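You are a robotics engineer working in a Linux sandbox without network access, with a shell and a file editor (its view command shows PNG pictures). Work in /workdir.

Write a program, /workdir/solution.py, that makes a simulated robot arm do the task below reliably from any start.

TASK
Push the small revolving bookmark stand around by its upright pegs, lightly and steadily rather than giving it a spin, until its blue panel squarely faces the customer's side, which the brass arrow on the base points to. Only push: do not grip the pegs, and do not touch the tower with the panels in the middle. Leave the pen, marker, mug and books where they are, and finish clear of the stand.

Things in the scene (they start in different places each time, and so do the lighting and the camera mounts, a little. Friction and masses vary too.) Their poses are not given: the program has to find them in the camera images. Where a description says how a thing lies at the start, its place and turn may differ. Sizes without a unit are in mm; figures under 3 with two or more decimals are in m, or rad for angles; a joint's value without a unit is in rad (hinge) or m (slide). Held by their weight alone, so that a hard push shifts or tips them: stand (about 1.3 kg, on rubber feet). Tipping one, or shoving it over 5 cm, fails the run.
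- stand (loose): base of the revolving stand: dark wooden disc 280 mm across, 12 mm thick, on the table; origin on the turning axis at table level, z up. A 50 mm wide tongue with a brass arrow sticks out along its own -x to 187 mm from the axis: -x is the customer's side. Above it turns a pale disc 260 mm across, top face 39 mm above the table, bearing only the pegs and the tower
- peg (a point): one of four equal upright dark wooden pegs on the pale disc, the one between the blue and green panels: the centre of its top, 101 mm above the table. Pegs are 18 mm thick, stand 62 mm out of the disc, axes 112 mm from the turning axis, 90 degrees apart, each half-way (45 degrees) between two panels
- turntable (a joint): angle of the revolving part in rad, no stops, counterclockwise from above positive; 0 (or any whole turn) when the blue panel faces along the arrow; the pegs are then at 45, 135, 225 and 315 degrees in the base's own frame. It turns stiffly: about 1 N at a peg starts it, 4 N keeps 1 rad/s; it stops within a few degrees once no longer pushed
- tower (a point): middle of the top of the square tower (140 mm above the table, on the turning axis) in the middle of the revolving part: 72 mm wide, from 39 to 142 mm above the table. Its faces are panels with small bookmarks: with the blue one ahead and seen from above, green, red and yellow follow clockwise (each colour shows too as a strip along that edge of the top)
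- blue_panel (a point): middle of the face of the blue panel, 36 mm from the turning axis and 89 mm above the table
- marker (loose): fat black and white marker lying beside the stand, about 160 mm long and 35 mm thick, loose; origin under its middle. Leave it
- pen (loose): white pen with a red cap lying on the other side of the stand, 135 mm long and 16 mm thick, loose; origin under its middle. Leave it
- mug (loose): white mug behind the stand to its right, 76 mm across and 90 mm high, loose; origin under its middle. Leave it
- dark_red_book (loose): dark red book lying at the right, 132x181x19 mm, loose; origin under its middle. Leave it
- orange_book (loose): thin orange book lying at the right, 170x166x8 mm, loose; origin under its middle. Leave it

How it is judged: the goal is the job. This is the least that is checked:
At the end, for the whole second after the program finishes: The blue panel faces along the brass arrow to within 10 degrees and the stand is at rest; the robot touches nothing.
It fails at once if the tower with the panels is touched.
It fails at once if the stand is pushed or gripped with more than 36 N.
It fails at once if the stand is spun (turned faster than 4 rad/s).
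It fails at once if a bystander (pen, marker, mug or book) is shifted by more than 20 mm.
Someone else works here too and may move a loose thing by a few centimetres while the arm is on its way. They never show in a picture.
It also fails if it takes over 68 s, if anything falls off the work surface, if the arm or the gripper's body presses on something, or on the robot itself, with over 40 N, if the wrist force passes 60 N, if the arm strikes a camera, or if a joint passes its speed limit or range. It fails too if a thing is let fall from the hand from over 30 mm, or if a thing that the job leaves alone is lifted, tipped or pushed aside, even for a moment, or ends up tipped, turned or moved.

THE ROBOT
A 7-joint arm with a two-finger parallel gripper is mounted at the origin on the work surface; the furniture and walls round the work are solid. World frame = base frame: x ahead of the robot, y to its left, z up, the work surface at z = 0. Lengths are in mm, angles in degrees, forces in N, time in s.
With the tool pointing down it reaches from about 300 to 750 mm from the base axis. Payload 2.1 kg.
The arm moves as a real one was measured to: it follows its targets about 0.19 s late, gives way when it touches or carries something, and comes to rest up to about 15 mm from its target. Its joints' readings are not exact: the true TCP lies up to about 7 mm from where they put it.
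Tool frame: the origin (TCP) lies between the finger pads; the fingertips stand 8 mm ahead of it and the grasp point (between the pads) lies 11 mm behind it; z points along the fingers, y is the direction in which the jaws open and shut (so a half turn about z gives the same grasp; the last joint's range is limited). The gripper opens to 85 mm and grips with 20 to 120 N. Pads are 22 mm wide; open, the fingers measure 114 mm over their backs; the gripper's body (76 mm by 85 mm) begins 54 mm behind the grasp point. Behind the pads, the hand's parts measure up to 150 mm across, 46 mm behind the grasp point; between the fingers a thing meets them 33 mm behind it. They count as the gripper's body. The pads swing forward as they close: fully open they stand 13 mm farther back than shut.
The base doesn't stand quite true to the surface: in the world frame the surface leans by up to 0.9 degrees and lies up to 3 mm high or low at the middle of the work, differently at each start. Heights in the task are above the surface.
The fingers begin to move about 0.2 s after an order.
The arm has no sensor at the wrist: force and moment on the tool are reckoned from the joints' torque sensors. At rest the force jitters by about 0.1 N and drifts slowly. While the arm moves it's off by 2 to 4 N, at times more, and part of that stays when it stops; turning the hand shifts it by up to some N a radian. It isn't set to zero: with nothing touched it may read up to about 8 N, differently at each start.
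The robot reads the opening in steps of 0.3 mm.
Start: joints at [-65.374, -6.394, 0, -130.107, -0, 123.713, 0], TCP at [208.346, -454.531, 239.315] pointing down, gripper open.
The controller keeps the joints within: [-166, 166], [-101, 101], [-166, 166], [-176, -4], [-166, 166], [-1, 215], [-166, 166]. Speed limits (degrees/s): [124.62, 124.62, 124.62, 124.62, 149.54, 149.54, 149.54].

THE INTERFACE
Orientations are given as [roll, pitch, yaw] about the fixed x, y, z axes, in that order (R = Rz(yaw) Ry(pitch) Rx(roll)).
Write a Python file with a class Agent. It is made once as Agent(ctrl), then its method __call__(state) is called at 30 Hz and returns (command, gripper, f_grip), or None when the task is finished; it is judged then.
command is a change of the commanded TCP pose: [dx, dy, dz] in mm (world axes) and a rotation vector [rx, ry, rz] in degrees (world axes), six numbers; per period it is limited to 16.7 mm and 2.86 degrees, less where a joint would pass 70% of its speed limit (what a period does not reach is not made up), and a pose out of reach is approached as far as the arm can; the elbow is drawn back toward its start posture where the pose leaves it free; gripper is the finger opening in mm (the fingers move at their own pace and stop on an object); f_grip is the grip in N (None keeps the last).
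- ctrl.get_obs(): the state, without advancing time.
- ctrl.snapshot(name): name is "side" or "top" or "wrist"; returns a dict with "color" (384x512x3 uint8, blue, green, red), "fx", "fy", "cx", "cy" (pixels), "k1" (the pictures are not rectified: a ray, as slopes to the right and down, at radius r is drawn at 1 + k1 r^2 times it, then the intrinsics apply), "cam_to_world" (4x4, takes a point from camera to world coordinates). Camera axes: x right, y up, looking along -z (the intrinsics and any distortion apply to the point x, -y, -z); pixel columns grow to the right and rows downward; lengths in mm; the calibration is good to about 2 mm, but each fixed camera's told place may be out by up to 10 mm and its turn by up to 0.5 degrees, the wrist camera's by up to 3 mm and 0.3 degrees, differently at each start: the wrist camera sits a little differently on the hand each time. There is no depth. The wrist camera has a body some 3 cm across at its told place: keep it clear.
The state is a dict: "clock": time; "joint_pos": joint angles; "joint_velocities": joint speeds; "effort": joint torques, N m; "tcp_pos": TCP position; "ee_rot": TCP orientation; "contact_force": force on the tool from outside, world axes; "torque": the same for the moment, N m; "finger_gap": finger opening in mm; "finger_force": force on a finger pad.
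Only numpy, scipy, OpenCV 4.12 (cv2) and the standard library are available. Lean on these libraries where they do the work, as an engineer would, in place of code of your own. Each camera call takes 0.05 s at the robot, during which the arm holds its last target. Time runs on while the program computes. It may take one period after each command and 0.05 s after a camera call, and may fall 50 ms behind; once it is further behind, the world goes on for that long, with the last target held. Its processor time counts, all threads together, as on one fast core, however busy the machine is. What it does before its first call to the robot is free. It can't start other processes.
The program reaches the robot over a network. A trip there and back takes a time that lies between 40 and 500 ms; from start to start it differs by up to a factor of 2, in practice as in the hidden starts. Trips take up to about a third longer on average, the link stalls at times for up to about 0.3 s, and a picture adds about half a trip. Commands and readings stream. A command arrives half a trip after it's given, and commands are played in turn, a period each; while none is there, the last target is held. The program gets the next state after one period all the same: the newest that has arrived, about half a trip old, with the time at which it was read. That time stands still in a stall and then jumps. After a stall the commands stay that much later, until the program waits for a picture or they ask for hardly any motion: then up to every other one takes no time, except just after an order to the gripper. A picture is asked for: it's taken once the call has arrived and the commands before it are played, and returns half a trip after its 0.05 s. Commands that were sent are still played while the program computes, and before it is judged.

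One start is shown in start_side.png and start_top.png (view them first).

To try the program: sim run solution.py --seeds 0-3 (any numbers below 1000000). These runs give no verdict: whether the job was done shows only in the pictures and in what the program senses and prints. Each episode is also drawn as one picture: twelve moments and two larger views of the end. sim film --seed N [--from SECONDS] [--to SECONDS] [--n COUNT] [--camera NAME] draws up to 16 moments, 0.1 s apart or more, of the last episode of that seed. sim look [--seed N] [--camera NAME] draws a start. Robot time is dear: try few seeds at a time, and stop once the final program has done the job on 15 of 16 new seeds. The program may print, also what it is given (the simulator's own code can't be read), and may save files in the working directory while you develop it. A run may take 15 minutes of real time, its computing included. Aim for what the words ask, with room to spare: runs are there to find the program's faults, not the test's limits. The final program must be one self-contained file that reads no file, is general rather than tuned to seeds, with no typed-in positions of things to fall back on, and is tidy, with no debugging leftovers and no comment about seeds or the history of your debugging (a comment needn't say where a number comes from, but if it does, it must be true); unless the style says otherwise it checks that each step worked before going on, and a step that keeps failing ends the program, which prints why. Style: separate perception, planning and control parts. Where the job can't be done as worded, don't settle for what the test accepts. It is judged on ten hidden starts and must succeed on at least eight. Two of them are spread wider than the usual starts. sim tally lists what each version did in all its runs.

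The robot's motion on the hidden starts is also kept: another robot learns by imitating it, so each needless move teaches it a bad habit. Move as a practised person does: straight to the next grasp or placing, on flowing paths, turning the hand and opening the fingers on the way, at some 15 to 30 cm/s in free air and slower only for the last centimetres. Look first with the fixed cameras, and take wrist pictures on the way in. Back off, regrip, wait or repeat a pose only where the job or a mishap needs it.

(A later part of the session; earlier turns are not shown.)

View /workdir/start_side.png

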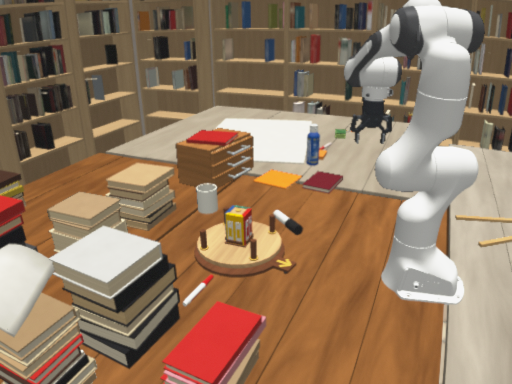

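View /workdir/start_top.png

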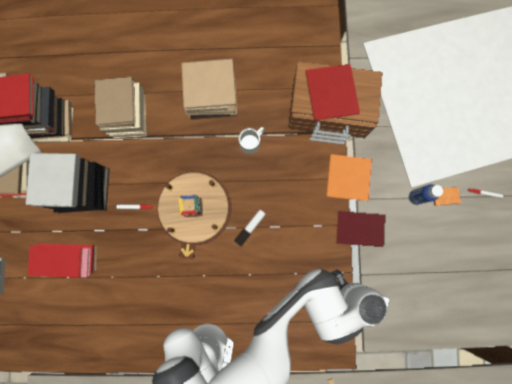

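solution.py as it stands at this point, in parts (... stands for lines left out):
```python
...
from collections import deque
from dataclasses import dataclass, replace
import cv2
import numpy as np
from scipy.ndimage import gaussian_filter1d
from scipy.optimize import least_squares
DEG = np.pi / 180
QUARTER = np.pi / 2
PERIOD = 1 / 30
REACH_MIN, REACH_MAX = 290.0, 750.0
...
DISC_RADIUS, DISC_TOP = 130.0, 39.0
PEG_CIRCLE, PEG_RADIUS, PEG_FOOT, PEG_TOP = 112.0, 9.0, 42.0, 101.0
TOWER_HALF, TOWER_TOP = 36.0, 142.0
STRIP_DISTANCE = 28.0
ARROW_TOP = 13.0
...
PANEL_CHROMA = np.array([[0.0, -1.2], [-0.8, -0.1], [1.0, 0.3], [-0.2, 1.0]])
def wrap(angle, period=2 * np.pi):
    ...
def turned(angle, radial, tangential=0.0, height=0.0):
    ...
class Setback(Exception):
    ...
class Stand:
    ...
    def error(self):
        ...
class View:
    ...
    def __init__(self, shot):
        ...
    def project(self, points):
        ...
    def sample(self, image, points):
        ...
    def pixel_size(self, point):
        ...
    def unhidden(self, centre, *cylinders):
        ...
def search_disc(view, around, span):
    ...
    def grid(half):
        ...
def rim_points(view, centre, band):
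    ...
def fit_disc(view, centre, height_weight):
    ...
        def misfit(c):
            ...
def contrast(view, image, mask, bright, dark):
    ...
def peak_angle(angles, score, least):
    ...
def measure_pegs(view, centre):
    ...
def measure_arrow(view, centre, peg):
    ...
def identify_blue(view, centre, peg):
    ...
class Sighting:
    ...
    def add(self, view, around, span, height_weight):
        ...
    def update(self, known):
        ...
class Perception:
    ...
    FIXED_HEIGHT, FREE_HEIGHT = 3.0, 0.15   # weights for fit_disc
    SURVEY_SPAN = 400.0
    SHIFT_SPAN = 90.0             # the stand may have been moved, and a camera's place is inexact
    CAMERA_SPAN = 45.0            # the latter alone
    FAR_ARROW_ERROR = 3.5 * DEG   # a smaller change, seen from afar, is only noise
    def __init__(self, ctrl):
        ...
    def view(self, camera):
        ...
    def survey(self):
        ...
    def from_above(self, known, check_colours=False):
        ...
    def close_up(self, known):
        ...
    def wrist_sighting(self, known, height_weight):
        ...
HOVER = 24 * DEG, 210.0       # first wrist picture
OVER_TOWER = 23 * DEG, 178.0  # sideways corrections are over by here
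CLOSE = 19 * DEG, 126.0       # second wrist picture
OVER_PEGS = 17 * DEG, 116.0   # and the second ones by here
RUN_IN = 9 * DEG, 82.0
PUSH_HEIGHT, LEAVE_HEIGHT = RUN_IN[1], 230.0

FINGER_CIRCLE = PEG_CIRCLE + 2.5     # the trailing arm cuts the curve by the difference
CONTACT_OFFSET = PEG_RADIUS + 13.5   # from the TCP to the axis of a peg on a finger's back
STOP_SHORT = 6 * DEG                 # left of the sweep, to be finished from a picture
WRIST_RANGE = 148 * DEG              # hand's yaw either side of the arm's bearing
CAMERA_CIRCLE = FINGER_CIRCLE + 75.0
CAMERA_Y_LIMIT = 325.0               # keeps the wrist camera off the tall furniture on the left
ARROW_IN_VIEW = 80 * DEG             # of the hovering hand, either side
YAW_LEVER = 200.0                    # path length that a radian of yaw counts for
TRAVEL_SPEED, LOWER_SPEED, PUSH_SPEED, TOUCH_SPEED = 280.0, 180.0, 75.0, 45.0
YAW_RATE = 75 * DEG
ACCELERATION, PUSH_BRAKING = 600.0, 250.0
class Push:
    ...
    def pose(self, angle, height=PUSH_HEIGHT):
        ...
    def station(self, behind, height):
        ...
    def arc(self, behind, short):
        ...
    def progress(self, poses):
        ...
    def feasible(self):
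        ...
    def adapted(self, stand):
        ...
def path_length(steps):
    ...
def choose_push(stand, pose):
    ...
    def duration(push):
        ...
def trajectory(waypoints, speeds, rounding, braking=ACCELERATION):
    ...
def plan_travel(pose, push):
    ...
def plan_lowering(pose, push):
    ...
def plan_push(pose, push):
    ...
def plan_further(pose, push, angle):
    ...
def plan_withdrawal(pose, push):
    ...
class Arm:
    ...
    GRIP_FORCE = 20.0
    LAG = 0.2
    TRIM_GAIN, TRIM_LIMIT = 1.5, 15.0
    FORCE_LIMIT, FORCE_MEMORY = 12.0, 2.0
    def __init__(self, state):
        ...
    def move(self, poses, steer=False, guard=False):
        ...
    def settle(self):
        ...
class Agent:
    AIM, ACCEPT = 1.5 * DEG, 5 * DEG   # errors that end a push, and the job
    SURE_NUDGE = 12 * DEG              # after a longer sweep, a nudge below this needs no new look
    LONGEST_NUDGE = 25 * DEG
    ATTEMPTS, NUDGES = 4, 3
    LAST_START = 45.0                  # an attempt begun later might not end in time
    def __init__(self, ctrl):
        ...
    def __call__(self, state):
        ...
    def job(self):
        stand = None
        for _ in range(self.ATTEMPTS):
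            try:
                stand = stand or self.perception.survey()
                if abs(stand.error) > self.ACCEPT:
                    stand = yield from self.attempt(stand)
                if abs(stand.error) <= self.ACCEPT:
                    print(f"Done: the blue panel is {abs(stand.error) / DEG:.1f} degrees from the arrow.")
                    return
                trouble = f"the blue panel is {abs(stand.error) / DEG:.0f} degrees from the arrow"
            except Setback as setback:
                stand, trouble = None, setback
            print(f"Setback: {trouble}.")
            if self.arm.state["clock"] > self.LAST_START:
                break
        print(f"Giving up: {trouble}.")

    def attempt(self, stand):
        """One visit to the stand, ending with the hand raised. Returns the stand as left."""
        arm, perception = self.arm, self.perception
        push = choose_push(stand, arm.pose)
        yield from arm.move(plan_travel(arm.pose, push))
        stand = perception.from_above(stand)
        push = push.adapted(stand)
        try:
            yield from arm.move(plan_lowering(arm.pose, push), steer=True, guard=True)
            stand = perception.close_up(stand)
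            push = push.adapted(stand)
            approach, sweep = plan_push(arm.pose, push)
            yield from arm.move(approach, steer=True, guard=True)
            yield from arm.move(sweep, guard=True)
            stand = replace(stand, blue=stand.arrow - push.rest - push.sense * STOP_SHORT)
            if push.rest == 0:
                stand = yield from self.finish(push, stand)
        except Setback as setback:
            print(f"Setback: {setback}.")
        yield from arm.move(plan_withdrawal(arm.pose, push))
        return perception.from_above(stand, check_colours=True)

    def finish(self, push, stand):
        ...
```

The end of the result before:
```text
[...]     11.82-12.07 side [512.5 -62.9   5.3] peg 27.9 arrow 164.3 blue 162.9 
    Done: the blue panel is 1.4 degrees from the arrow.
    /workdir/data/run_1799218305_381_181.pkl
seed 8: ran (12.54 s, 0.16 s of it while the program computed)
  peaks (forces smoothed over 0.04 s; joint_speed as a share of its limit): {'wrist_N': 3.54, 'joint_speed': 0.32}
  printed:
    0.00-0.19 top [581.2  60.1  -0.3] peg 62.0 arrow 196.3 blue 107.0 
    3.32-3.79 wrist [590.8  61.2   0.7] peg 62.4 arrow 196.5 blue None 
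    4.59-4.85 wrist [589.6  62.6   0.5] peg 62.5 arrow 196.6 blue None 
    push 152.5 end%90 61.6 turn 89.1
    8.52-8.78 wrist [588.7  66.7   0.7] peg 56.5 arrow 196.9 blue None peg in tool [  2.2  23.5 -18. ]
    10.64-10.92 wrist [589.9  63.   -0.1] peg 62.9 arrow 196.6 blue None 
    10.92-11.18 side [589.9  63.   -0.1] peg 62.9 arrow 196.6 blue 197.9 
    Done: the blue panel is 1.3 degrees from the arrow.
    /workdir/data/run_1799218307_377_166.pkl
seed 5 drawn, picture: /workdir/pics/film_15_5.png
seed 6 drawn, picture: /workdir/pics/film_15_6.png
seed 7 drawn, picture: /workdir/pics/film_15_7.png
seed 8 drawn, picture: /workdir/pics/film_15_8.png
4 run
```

```bash
cd /workdir; cat > dev/moved.py <<'E'
import sys,subprocess,cv2,numpy as np
out=[]
for s in sys.argv[1:]:
    f=subprocess.run(f'sim film --seed {s} --from 0 --to 7.5 --n 16 --camera top'.split(),capture_output=True,text=True).stdout.split()[-1]
    im=cv2.imread(f); a=im[:225,:300]; b=im[675:900,900:1200]
    g=lambda x:cv2.cvtColor(x,cv2.COLOR_BGR2GRAY)
    o=cv2.resize(np.dstack([g(a),g(a),g(b)])[50:180,60:240],None,fx=2.5,fy=2.5); cv2.putText(o,s,(5,20),0,.7,(0,255,255)); out.append(o); print(s,f)
while len(out)%4: out.append(out[0]*0)
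cv2.imwrite('a.png',np.vstack([np.hstack(out[i:i+4]) for i in range(0,len(out),4)]))
E
python3 dev/moved.py 0 1 2 3 4 5 6 7 8 103 116
```

View /workdir/a.png

```text
0 /workdir/pics/part_1_0.png
1 /workdir/pics/part_2_1.png
2 /workdir/pics/part_3_2.png
3 /workdir/pics/part_4_3.png
4 /workdir/pics/part_5_4.png
5 /workdir/pics/part_6_5.png
6 /workdir/pics/part_7_6.png
7 /workdir/pics/part_8_7.png
8 /workdir/pics/part_9_8.png
103 /workdir/pics/part_10_103.png
116 /workdir/pics/part_11_116.png
```

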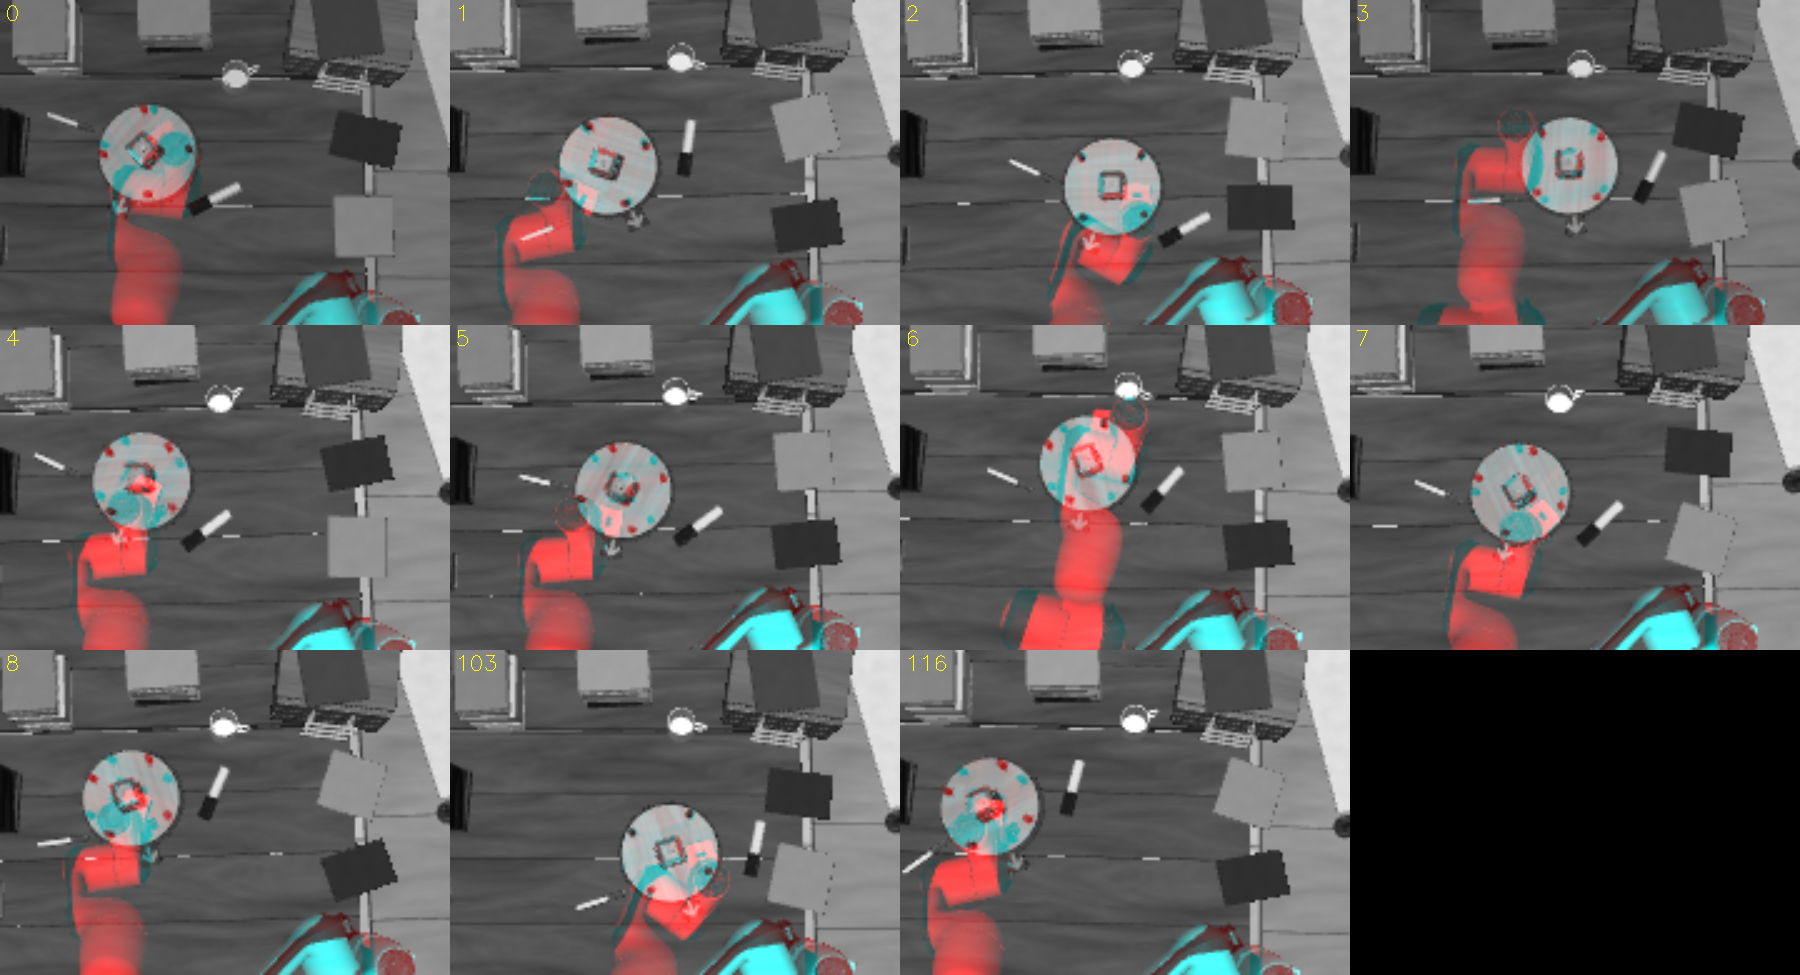

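```bash
cd /workdir; python3 - <<'E'
s=open('solution.py').read()
def rep(a,b):
    global s
    assert s.count(a)==1,(s.count(a),a)
    s=s.replace(a,b)
rep("WRIST_RANGE = 148 * DEG","WRIST_RANGE = 156 * DEG")
rep('''            print(f"Setback: {trouble}.")
            if self''','''            print(f"Not done yet: {trouble}.")
            if self''')
rep('print(f"Setback: {setback}.")','print(f"Backing off: {setback}.")')
open('solution.py','w').write(s)
E
cat solution.py
```

```text
"""Turn the revolving bookmark stand until its blue panel faces along the brass arrow.

The shut fingers come down behind one peg and push it round with the back of a finger.
The hand turns with the stand, so the finger stays flat on the peg and the hand's narrow
side stays towards the tower.

Lengths are in mm, times in s and angles in rad. A pose is [x, y, z, yaw], tool down.
"""
from collections import deque
from dataclasses import dataclass, replace

import cv2
import numpy as np
from scipy.ndimage import gaussian_filter1d
from scipy.optimize import least_squares

DEG = np.pi / 180
QUARTER = np.pi / 2
PERIOD = 1 / 30
REACH_MIN, REACH_MAX = 290.0, 750.0

# The stand, measured from its axis and from the table.
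DISC_RADIUS, DISC_TOP = 130.0, 39.0
PEG_CIRCLE, PEG_RADIUS, PEG_FOOT, PEG_TOP = 112.0, 9.0, 42.0, 101.0
TOWER_HALF, TOWER_TOP = 36.0, 142.0
STRIP_DISTANCE = 28.0
ARROW_TOP = 13.0
# Blue, green, red and yellow, the panels' clockwise order, as directions in Lab's (a, b) plane.
PANEL_CHROMA = np.array([[0.0, -1.2], [-0.8, -0.1], [1.0, 0.3], [-0.2, 1.0]])


def wrap(angle, period=2 * np.pi):
    """The equivalent angle nearest to zero."""
    return (angle + period / 2) % period - period / 2


def turned(angle, radial, tangential=0.0, height=0.0):
    """Points (radial, tangential, height) turned by angle about z; arguments broadcast."""
    cos, sin = np.cos(angle), np.sin(angle)
    return np.stack(np.broadcast_arrays(
        radial * cos - tangential * sin, radial * sin + tangential * cos, height), -1)


class Setback(Exception):
    """A step did not work; the message says why."""


@dataclass(frozen=True)
class Stand:
    """The stand in the world frame."""
    centre: np.ndarray   # on the axis, at table level
    arrow: float         # direction of the brass arrow
    blue: float          # direction the blue panel faces

    @property
    def error(self):
        """The shortest turn, counterclockwise positive, that finishes the job."""
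        return wrap(self.arrow - self.blue)


# ======================================================================== perception

class View:
    """A picture that can be read at world points."""

    def __init__(self, shot):
        pose = np.asarray(shot["cam_to_world"], float)
        self.eye, self.axes = pose[:3, 3], pose[:3, :3]
        self.focal = np.array([shot["fx"], shot["fy"]])
        self.principal = np.array([shot["cx"], shot["cy"]])
        self.k1 = shot["k1"]
        self.chroma = cv2.cvtColor(shot["color"], cv2.COLOR_BGR2Lab)[..., 1:] - np.float32(128)
        blue, green, red = cv2.split(cv2.GaussianBlur(shot["color"].astype(np.float32), (0, 0), 0.7))
        self.lightness = green
        self.yellowness = np.maximum(green - blue, 0)
        # Wood and brass are warm in colour; the robot, pen, marker and mug are not.
        self.warm = cv2.erode((red - blue > 10).astype(np.uint8), np.ones((3, 3), np.uint8))

    def project(self, points):
        local = (points - self.eye) @ self.axes
        slope = local[..., :2] * [1, -1] / np.maximum(-local[..., 2:], 1.0)
        r2 = np.minimum((slope ** 2).sum(-1, keepdims=True), 1.5)
        return (slope * (1 + self.k1 * r2) * self.focal + self.principal).astype(np.float32)

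    def sample(self, image, points):
        """The image's values at an array of points; zero outside the picture."""
        pixels = self.project(points).reshape(len(points), -1, 2)
        mode = cv2.INTER_NEAREST if image.dtype == np.uint8 else cv2.INTER_LINEAR
        return cv2.remap(image, pixels, None, mode).reshape(points.shape[:-1] + image.shape[2:])

    def pixel_size(self, point):
        return np.linalg.norm(point - self.eye) / self.focal[0]

    def unhidden(self, centre, *cylinders):
        """The warm mask, less what the tower and other (place, radius, top) cylinders hide."""
        mask = self.warm.copy()
        angles = np.linspace(0, 2 * np.pi, 24)[:, None]
        for place, radius, top in ((centre, TOWER_HALF * np.sqrt(2), TOWER_TOP), *cylinders):
            rings = place + turned(angles, radius, 0.0, np.array([DISC_TOP, top]))
            hull = cv2.convexHull(self.project(rings).reshape(-1, 2))
            cv2.fillConvexPoly(mask, np.rint(hull).astype(np.int32), 0)
        return mask


def search_disc(view, around, span):
    """Rough centre of the best pale circle of the disc's size within span of a point."""
    cell = 4.0

    def grid(half):
        steps = np.arange(-int(half / cell), int(half / cell) + 1) * cell
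        return np.meshgrid(steps, steps)

    x, y = grid(span + DISC_RADIUS + 2 * cell)
    plane = around + turned(0.0, x, y, DISC_TOP)
    light = cv2.GaussianBlur(np.log(view.sample(view.lightness, plane) + 20), (0, 0), 1.0)
    slope = np.dstack(np.gradient(light)[::-1])
    slope /= np.maximum(np.linalg.norm(slope, axis=2, keepdims=True), 0.12)
    slope *= cv2.erode(view.sample(view.warm, plane), np.ones((3, 3), np.uint8))[..., None]

    u, v = grid(DISC_RADIUS + 2 * cell)
    radius = np.hypot(u, v)
    inward = -np.dstack([u, v]) / DISC_RADIUS * (abs(radius - DISC_RADIUS) < cell)[..., None]
    score = cv2.matchTemplate(slope.astype(np.float32), inward.astype(np.float32), cv2.TM_CCORR)
    column, row = cv2.minMaxLoc(score)[3]
    row, column = row + len(u) // 2, column + len(u) // 2
    return around + [x[row, column], y[row, column], 0.0]


def rim_points(view, centre, band):
    """Where rays from the centre first drop from pale to dark, within band of the rim."""
    angles = np.arange(0, 360, 3)[:, None] * DEG
    rays = centre + turned(angles, DISC_RADIUS + np.linspace(-band, band, 49), 0.0, DISC_TOP)
    drop = -np.gradient(view.sample(view.lightness, rays), axis=1)
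    drop = gaussian_filter1d(drop, 1.5, axis=1)
    clear = view.sample(view.unhidden(centre), rays).all(axis=1)
    if not clear.any():
        return np.empty((0, 3))
    strongest = drop.max(axis=1, keepdims=True)
    floor = np.maximum(0.35 * strongest, 0.3 * np.percentile(strongest[clear], 75))
    peak = ((drop >= floor) & (drop >= np.roll(drop, 1, 1)) & (drop > np.roll(drop, -1, 1)))[:, 1:-1]
    keep = clear & peak.any(axis=1)
    return rays[keep, peak.argmax(axis=1)[keep] + 1]


def fit_disc(view, centre, height_weight):
    """Refine the centre on the disc's rim; None if too little of the rim agrees.

    The rim's apparent size gives the height; height_weight holds it to its given value.
    """
    pixel = view.pixel_size(centre)
    height = centre[2]
    for band in (8 + 6 * pixel, 4 + 2 * pixel):
        sights = rim_points(view, centre, band) - view.eye
        if len(sights) < 18:
            return None

        def misfit(c):
            hits = view.eye + sights * (c[2] + DISC_TOP - view.eye[2]) / sights[:, 2:]
            radial = np.linalg.norm(hits[:, :2] - c[:2], axis=1) - DISC_RADIUS
            return np.append(radial, np.full(16, height_weight * (c[2] - height) / 4))

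        fit = least_squares(misfit, centre, loss="cauchy", f_scale=band / 8, xtol=1e-5)
        centre = fit.x
    agree = abs(fit.fun[:len(sights)]) < 1 + 0.6 * pixel
    return centre if agree.sum() >= 18 and agree.mean() > 0.55 else None


def contrast(view, image, mask, bright, dark):
    """How much brighter each bright point is than its dark partner; zero where masked."""
    high, low = view.sample(image, bright), view.sample(image, dark)
    return view.sample(mask, bright) * view.sample(mask, dark) * (high - low) / (high + low + 20)


def peak_angle(angles, score, least):
    """Middle of the highest peak of a periodic score; None if it is lower than least."""
    best = score.argmax()
    if score[best] < least:
        return None
    offsets = np.arange(-10, 11)
    weights = np.maximum(score.take(best + offsets, mode="wrap") - 0.7 * score[best], 0)
    return angles[best] + np.average(offsets, weights=weights) * (angles[1] - angles[0])


def measure_pegs(view, centre):
    """Direction of one of the pegs, from their dark outlines; None if none is seen."""
    angles = np.arange(0, 90, 0.5) * DEG
    feet = centre + turned(angles[:, None, None] + QUARTER * np.arange(4)[:, None], PEG_CIRCLE)
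    to_eye = np.arctan2(view.eye[1] - feet[..., 1], view.eye[0] - feet[..., 0])
    # The outline: the near half of the foot, both flanks and the far half of the top.
    arc, flank = np.linspace(-60, 60, 5) * DEG, np.linspace(PEG_FOOT, PEG_TOP, 4)
    bearing = np.concatenate([arc, np.full(4, QUARTER), np.full(4, -QUARTER), arc + np.pi])
    height = np.concatenate([np.full(5, PEG_FOOT), flank, flank, np.full(5, PEG_TOP)])
    margin = 1 + view.pixel_size(centre)
    outside, inside = (feet + turned(to_eye + bearing, PEG_RADIUS + side * margin, 0.0, height)
                       for side in (1, -1))
    outline = contrast(view, view.lightness, view.unhidden(centre), outside, inside)
    return peak_angle(angles, outline.mean(axis=(1, 2)), least=0.04)


def measure_arrow(view, centre, peg):
    """Direction of the brass arrow; None if it is not seen."""
    # Rows of (radial, tangential) on the brass, and (radial, tangential) on the wood beside it.
    half = np.array([[144, 1, 144, 12], [149, 1, 149, 12], [154, 1, 152, 11],
                     [174, 5, 182, 15], [168, 11, 177, 19], [162, 16, 171, 23]], float)
    pairs = np.vstack([half, half * [1, -1, 1, -1]]).T
    angles = np.arange(0, 360, 0.5) * DEG
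    brass, wood = (centre + turned(angles[:, None], *part, ARROW_TOP) for part in (pairs[:2], pairs[2:]))
    feet = centre + turned(peg + QUARTER * np.arange(4), PEG_CIRCLE)
    mask = view.unhidden(centre, (centre, DISC_RADIUS, DISC_TOP),
                         *((foot, PEG_RADIUS + 4, PEG_TOP + 4) for foot in feet))
    # Both flanks must stand out, which no mere edge does.
    flanks = contrast(view, view.yellowness, mask, brass, wood).reshape(len(angles), 2, -1)
    return peak_angle(angles, flanks.mean(axis=2).min(axis=1), least=0.13)


def identify_blue(view, centre, peg):
    """Direction of the blue panel, from the colours of the tower's sides; None if unclear."""
    sides = peg + QUARTER / 2 - QUARTER * np.arange(4)   # clockwise
    across = np.linspace(-18, 18, 7)
    up, along = (a.ravel() for a in np.meshgrid(np.linspace(60, 132, 5), [-28.0, 0.0, 28.0]))
    colours = []
    for side in sides:
        points = turned(side, STRIP_DISTANCE, across, TOWER_TOP)
        sight = view.eye - centre - turned(side, TOWER_HALF, 0.0, TOWER_TOP)
        if sight @ turned(side, 1.0) > 0.3 * np.linalg.norm(sight):
            points = np.vstack([points, turned(side, TOWER_HALF, along, up)])
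        colours.append(view.sample(view.chroma, centre + points).mean(axis=0))
    # Comparing the sides with their mean cancels the tint of the light.
    colours -= np.mean(colours, axis=0)
    strength = np.linalg.norm(colours)
    match = [np.vdot(np.roll(PANEL_CHROMA, shift, axis=0), colours) for shift in range(4)]
    clear = strength > 30 and max(match) > 0.78 * strength * np.linalg.norm(PANEL_CHROMA)
    return sides[np.argmax(match)] if clear else None


@dataclass
class Sighting:
    """What pictures have shown of the stand; None stands for what they have not."""
    centre: np.ndarray = None
    peg: float = None
    arrow: float = None
    blue: float = None

    def add(self, view, around, span, height_weight):
        """Fill the gaps from a view. The cameras agree on directions but not on places."""
        centre = fit_disc(view, search_disc(view, around, span), height_weight)
        if centre is None:
            return
        if self.peg is None:
            self.peg = measure_pegs(view, centre)
            if self.peg is None:
                return
            self.centre = centre
        if self.arrow is None:
            self.arrow = measure_arrow(view, centre, self.peg)
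        if self.blue is None:
            self.blue = identify_blue(view, centre, self.peg)

    def update(self, known):
        """The pegs fix the turn to within a quarter; the colours, or else memory, pick which."""
        blue = known.blue if self.blue is None else self.blue
        blue += wrap(self.peg + QUARTER / 2 - blue, QUARTER)
        return Stand(self.centre, known.arrow if self.arrow is None else self.arrow, blue)


class Perception:
    """Takes pictures, no more than needed, and turns them into a Stand or a Setback."""
    FIXED_HEIGHT, FREE_HEIGHT = 3.0, 0.15   # weights for fit_disc
    SURVEY_SPAN = 400.0
    SHIFT_SPAN = 90.0             # the stand may have been moved, and a camera's place is inexact
    CAMERA_SPAN = 45.0            # the latter alone
    FAR_ARROW_ERROR = 3.5 * DEG   # a smaller change, seen from afar, is only noise

    def __init__(self, ctrl):
        self.ctrl = ctrl

    def view(self, camera):
        return View(self.ctrl.snapshot(camera))

    def survey(self):
        """Find the stand in the work area ahead of the robot with the fixed cameras."""
        seen = Sighting()
        mid_reach = np.array([(REACH_MIN + REACH_MAX) / 2, 0.0, 0.0])
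        for camera in ("top", "side"):
            seen.add(self.view(camera), mid_reach, self.SURVEY_SPAN, self.FIXED_HEIGHT)
            if seen.arrow is not None and seen.blue is not None:
                return Stand(seen.centre, seen.arrow, seen.blue)
        raise Setback("the fixed cameras do not show the stand, its arrow and its colours")

    def from_above(self, known, check_colours=False):
        """Measure the stand from the raised hand, allowing for its having been moved."""
        seen = self.wrist_sighting(known, self.FREE_HEIGHT)
        arrow_in_view = seen.arrow is not None
        for camera in ("side", "top"):
            if seen.arrow is None or (check_colours and seen.blue is None):
                seen.add(self.view(camera), seen.centre, self.CAMERA_SPAN, self.FIXED_HEIGHT)
        stand = seen.update(known)
        if not arrow_in_view and abs(wrap(stand.arrow - known.arrow)) < self.FAR_ARROW_ERROR:
            return replace(stand, arrow=known.arrow)
        return stand

    def close_up(self, known):
        """Measure the stand from the lowered hand, which sees one peg and part of the rim."""
        return self.wrist_sighting(known, self.FIXED_HEIGHT).update(known)

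    def wrist_sighting(self, known, height_weight):
        seen = Sighting()
        seen.add(self.view("wrist"), known.centre, self.SHIFT_SPAN, height_weight)
        if seen.centre is None:
            raise Setback("the wrist camera does not show the stand")
        return seen


# ========================================================================== planning

# Stations on the way in, as (angle behind contact with the peg, TCP height above the table).
HOVER = 24 * DEG, 210.0       # first wrist picture
OVER_TOWER = 23 * DEG, 178.0  # sideways corrections are over by here
CLOSE = 19 * DEG, 126.0       # second wrist picture
OVER_PEGS = 17 * DEG, 116.0   # and the second ones by here
RUN_IN = 9 * DEG, 82.0
PUSH_HEIGHT, LEAVE_HEIGHT = RUN_IN[1], 230.0

FINGER_CIRCLE = PEG_CIRCLE + 2.5     # the trailing arm cuts the curve by the difference
CONTACT_OFFSET = PEG_RADIUS + 13.5   # from the TCP to the axis of a peg on a finger's back
STOP_SHORT = 6 * DEG                 # left of the sweep, to be finished from a picture
WRIST_RANGE = 156 * DEG              # hand's yaw either side of the arm's bearing
CAMERA_CIRCLE = FINGER_CIRCLE + 75.0
CAMERA_Y_LIMIT = 325.0               # keeps the wrist camera off the tall furniture on the left
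ARROW_IN_VIEW = 80 * DEG             # of the hovering hand, either side
YAW_LEVER = 200.0                    # path length that a radian of yaw counts for
TRAVEL_SPEED, LOWER_SPEED, PUSH_SPEED, TOUCH_SPEED = 280.0, 180.0, 75.0, 45.0
YAW_RATE = 75 * DEG
ACCELERATION, PUSH_BRAKING = 600.0, 250.0


@dataclass(frozen=True)
class Push:
    """One peg's sweep, as directions from the axis; the hand's yaw is direction - pi."""
    centre: np.ndarray
    start: float
    end: float
    sense: int    # +1 counterclockwise
    rest: float   # the part of the turn that is left to a further push

    def pose(self, angle, height=PUSH_HEIGHT):
        """The pose with a finger's back on a peg at angle, the wrist camera outermost."""
        point = self.centre + turned(angle, FINGER_CIRCLE, -self.sense * CONTACT_OFFSET, height)
        return np.append(point, angle - np.pi)

    def station(self, behind, height):
        return self.pose(self.start - self.sense * behind, height)

    def arc(self, behind, short):
        """Poses from an angle behind the start to an angle short of the end."""
        first, last = self.start - self.sense * behind, self.end - self.sense * short
        return np.array([self.pose(a) for a in np.linspace(first, last, 2 + int(abs(last - first) / DEG))])

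    def progress(self, poses):
        """How far the peg has been carried at each pose; negative before contact."""
        return self.sense * (poses[:, 3] + np.pi - self.start)

    def feasible(self):
        x, y, _, yaw = self.arc(HOVER[0], 0.0).T
        reach = np.hypot(x, y)
        camera_y = self.centre[1] - CAMERA_CIRCLE * np.sin(self.arc(CLOSE[0], 0.0)[:, 3])
        return (REACH_MIN < reach.min() and reach.max() < REACH_MAX
                and abs(yaw - np.arctan2(y, x)).max() < WRIST_RANGE
                and camera_y.max() < CAMERA_Y_LIMIT)

    def adapted(self, stand):
        """The same push fitted to a new measurement."""
        start = self.start + wrap(stand.blue + QUARTER / 2 - self.start, QUARTER)
        turn = self.end - self.start
        turn += wrap(stand.error - self.rest - turn)
        return replace(self, centre=stand.centre, start=start, end=start + turn)


def path_length(steps):
    return np.linalg.norm(steps * [1, 1, 1, YAW_LEVER], axis=-1)


def choose_push(stand, pose):
    """The quickest feasible push from a pose, of half the turn only if none does all of it."""
    def duration(push):
        hover = push.station(*HOVER)
        extra_picture = 0.5 * (abs(wrap(hover[3] + np.pi - stand.arrow)) > ARROW_IN_VIEW)
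        return (path_length(hover - pose) / TRAVEL_SPEED + extra_picture
                + abs(push.end - push.start) * PEG_CIRCLE / PUSH_SPEED)

    starts = (stand.blue + QUARTER / 2 + QUARTER * np.arange(4)) % (2 * np.pi)
    short_way = stand.error
    long_way = short_way - np.copysign(2 * np.pi, short_way)
    for turns, rest in (((short_way, long_way), 0.0), ((short_way / 2,), short_way / 2)):
        pushes = [Push(stand.centre, start, start + turn, int(np.sign(turn)), rest)
                  for start in starts for turn in turns]
        pushes = [push for push in pushes if push.feasible()]
        if pushes:
            return min(pushes, key=duration)
    raise Setback("no peg can be pushed within the arm's range")


def trajectory(waypoints, speeds, rounding, braking=ACCELERATION):
    """Poses, one per period, through waypoints with rounded corners, from rest to rest.

    speeds holds the TCP's top speed on each leg.
    """
    waypoints = np.asarray(waypoints)
    marks = np.append(0, np.cumsum(path_length(np.diff(waypoints, axis=0)) + 1e-6))
    along = np.linspace(0, marks[-1], 3 + int(marks[-1]))
    path = np.column_stack([np.interp(along, marks, column) for column in waypoints.T])
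    pad = int(4 * rounding) + 1
    padded = np.pad(path, ((pad, pad), (0, 0)), mode="reflect", reflect_type="odd")
    path = gaussian_filter1d(padded, rounding, axis=0)[pad:-pad]

    steps = np.diff(path, axis=0)
    length = path_length(steps)
    top_speed = np.asarray(speeds)[np.searchsorted(marks, along[1:]).clip(1, len(speeds)) - 1]
    least_time = np.maximum(np.linalg.norm(steps[:, :3], axis=1) / top_speed, abs(steps[:, 3]) / YAW_RATE)
    distance = np.append(0, np.cumsum(length))
    squared = np.concatenate([[0], (length / least_time)[1:] ** 2, [0]])
    squared = np.minimum(squared, 2 * braking * (distance[-1] - distance))
    ramp = 2 * ACCELERATION * distance
    squared = np.minimum.accumulate(squared - ramp) + ramp
    squared = np.minimum.accumulate((squared + ramp)[::-1])[::-1] - ramp
    speed = np.sqrt(np.maximum(squared, 1e-9))
    times = np.append(0, np.cumsum(2 * length / (speed[:-1] + speed[1:])))
    ticks = np.arange(1, times[-1] / PERIOD + 1) * PERIOD
    return np.column_stack([np.interp(ticks, times, column) for column in path.T])


def plan_travel(pose, push):
    return trajectory([pose, push.station(*HOVER)], [TRAVEL_SPEED], rounding=1)


def plan_lowering(pose, push):
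    waypoints = [pose, push.station(*OVER_TOWER), push.station(*CLOSE)]
    return trajectory(waypoints, [LOWER_SPEED, LOWER_SPEED], rounding=10)


def plan_push(pose, push):
    """One movement down behind the peg, on to it and round, split where contact begins."""
    arc = push.arc(RUN_IN[0], STOP_SHORT)
    arc_speeds = np.where(abs(push.progress(arc[1:])) < 4 * DEG, TOUCH_SPEED, PUSH_SPEED)
    poses = trajectory([pose, push.station(*OVER_PEGS), *arc], [LOWER_SPEED, LOWER_SPEED, *arc_speeds],
                       rounding=8, braking=PUSH_BRAKING)
    free = np.flatnonzero(push.progress(poses) < 0)
    return np.split(poses, [free.max(initial=0)])


def plan_further(pose, push, angle):
    """Carry the pose on round the axis by an angle."""
    angles = np.linspace(0, angle, 8)
    poses = np.column_stack([push.centre + turned(angles, *(pose[:3] - push.centre)), pose[3] + angles])
    return trajectory(poses, np.full(7, TOUCH_SPEED), rounding=1, braking=PUSH_BRAKING)


def plan_withdrawal(pose, push):
    """Ease off the peg and rise clear of the stand."""
    eased = pose + np.append(turned(pose[3], 0.0, push.sense * 16.0, 10.0), 0.0)
    raised = np.array([*eased[:2], push.centre[2] + LEAVE_HEIGHT, pose[3]])
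    return trajectory([pose, eased, raised], [PUSH_SPEED, TRAVEL_SPEED], rounding=6)


# =========================================================================== control

class Arm:
    """Streams poses as commands, with the fingers shut. Its moves are generators."""
    GRIP_FORCE = 20.0
    LAG = 0.2
    TRIM_GAIN, TRIM_LIMIT = 1.5, 15.0
    FORCE_LIMIT, FORCE_MEMORY = 12.0, 2.0

    def __init__(self, state):
        self.state = state
        self.pose = np.append(state["tcp_pos"], state["ee_rot"][2] * DEG)   # as planned
        self.trim = np.zeros(3)   # added to the plan to cancel the arm's standing error
        self.recent = deque([self.pose[:3]], maxlen=30)
        self.usual_force = np.array(state["contact_force"], float)

    def move(self, poses, steer=False, guard=False):
        """Follow the poses, one per period.

        steer brings the measured TCP on to the path, which suits free air only: in contact it
        would fight the peg. guard raises Setback on a sudden large force.
        """
        clock = self.state["clock"]
        for pose in poses:
            trim = self.trim
            extra_force = self.state["contact_force"] - self.usual_force
            if guard and np.linalg.norm(extra_force) > self.FORCE_LIMIT:
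                raise Setback("the hand met something that does not give way")
            self.usual_force += extra_force * PERIOD / self.FORCE_MEMORY
            if steer and self.state["clock"] > clock:
                clock = self.state["clock"]
                # The arm runs late, so its error is taken from the nearest recent target.
                error = min(np.array(self.recent) - self.state["tcp_pos"], key=np.linalg.norm)
                trim = np.clip(trim + self.TRIM_GAIN * PERIOD * error, -self.TRIM_LIMIT, self.TRIM_LIMIT)
            step = pose - self.pose
            command = np.array([*(step[:3] + trim - self.trim), 0.0, 0.0, step[3] / DEG])
            self.pose, self.trim = pose, trim
            self.recent.append(pose[:3])
            yield command, 0.0, self.GRIP_FORCE

    def settle(self):
        yield from self.move([self.pose] * round(self.LAG / PERIOD))


# ============================================================================== task

class Agent:
    AIM, ACCEPT = 1.5 * DEG, 5 * DEG   # errors that end a push, and the job
    SURE_NUDGE = 12 * DEG              # after a longer sweep, a nudge below this needs no new look
    LONGEST_NUDGE = 25 * DEG
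    ATTEMPTS, NUDGES = 4, 3
    LAST_START = 45.0                  # an attempt begun later might not end in time

    def __init__(self, ctrl):
        cv2.setNumThreads(1)
        self.perception = Perception(ctrl)
        self.arm = None
        self.steps = self.job()

    def __call__(self, state):
        self.arm = self.arm or Arm(state)
        self.arm.state = state
        return next(self.steps, None)

    def job(self):
        stand = None
        for _ in range(self.ATTEMPTS):
            try:
                stand = stand or self.perception.survey()
                if abs(stand.error) > self.ACCEPT:
                    stand = yield from self.attempt(stand)
                if abs(stand.error) <= self.ACCEPT:
                    print(f"Done: the blue panel is {abs(stand.error) / DEG:.1f} degrees from the arrow.")
                    return
                trouble = f"the blue panel is {abs(stand.error) / DEG:.0f} degrees from the arrow"
            except Setback as setback:
                stand, trouble = None, setback
            print(f"Not done yet: {trouble}.")
            if self.arm.state["clock"] > self.LAST_START:
                break
        print(f"Giving up: {trouble}.")

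    def attempt(self, stand):
        """One visit to the stand, ending with the hand raised. Returns the stand as left."""
        arm, perception = self.arm, self.perception
        push = choose_push(stand, arm.pose)
        yield from arm.move(plan_travel(arm.pose, push))
        stand = perception.from_above(stand)
        push = push.adapted(stand)
        try:
            yield from arm.move(plan_lowering(arm.pose, push), steer=True, guard=True)
            stand = perception.close_up(stand)
            push = push.adapted(stand)
            approach, sweep = plan_push(arm.pose, push)
            yield from arm.move(approach, steer=True, guard=True)
            yield from arm.move(sweep, guard=True)
            stand = replace(stand, blue=stand.arrow - push.rest - push.sense * STOP_SHORT)
            if push.rest == 0:
                stand = yield from self.finish(push, stand)
        except Setback as setback:
            print(f"Backing off: {setback}.")
        yield from arm.move(plan_withdrawal(arm.pose, push))
        return perception.from_above(stand, check_colours=True)

    def finish(self, push, stand):
        """With the finger still on the peg, measure what is left of the turn and push it."""
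        yield from self.arm.settle()
        for _ in range(self.NUDGES):
            stand = self.perception.close_up(stand)
            left = push.sense * stand.error
            if left < self.AIM:
                break
            if left > self.LONGEST_NUDGE:
                raise Setback("the peg did not follow the finger")
            yield from self.arm.move(plan_further(self.arm.pose, push, stand.error), guard=True)
            yield from self.arm.settle()
            stand = replace(stand, blue=stand.arrow)
            if left < self.SURE_NUDGE < abs(push.end - push.start):
                break
        return stand
```

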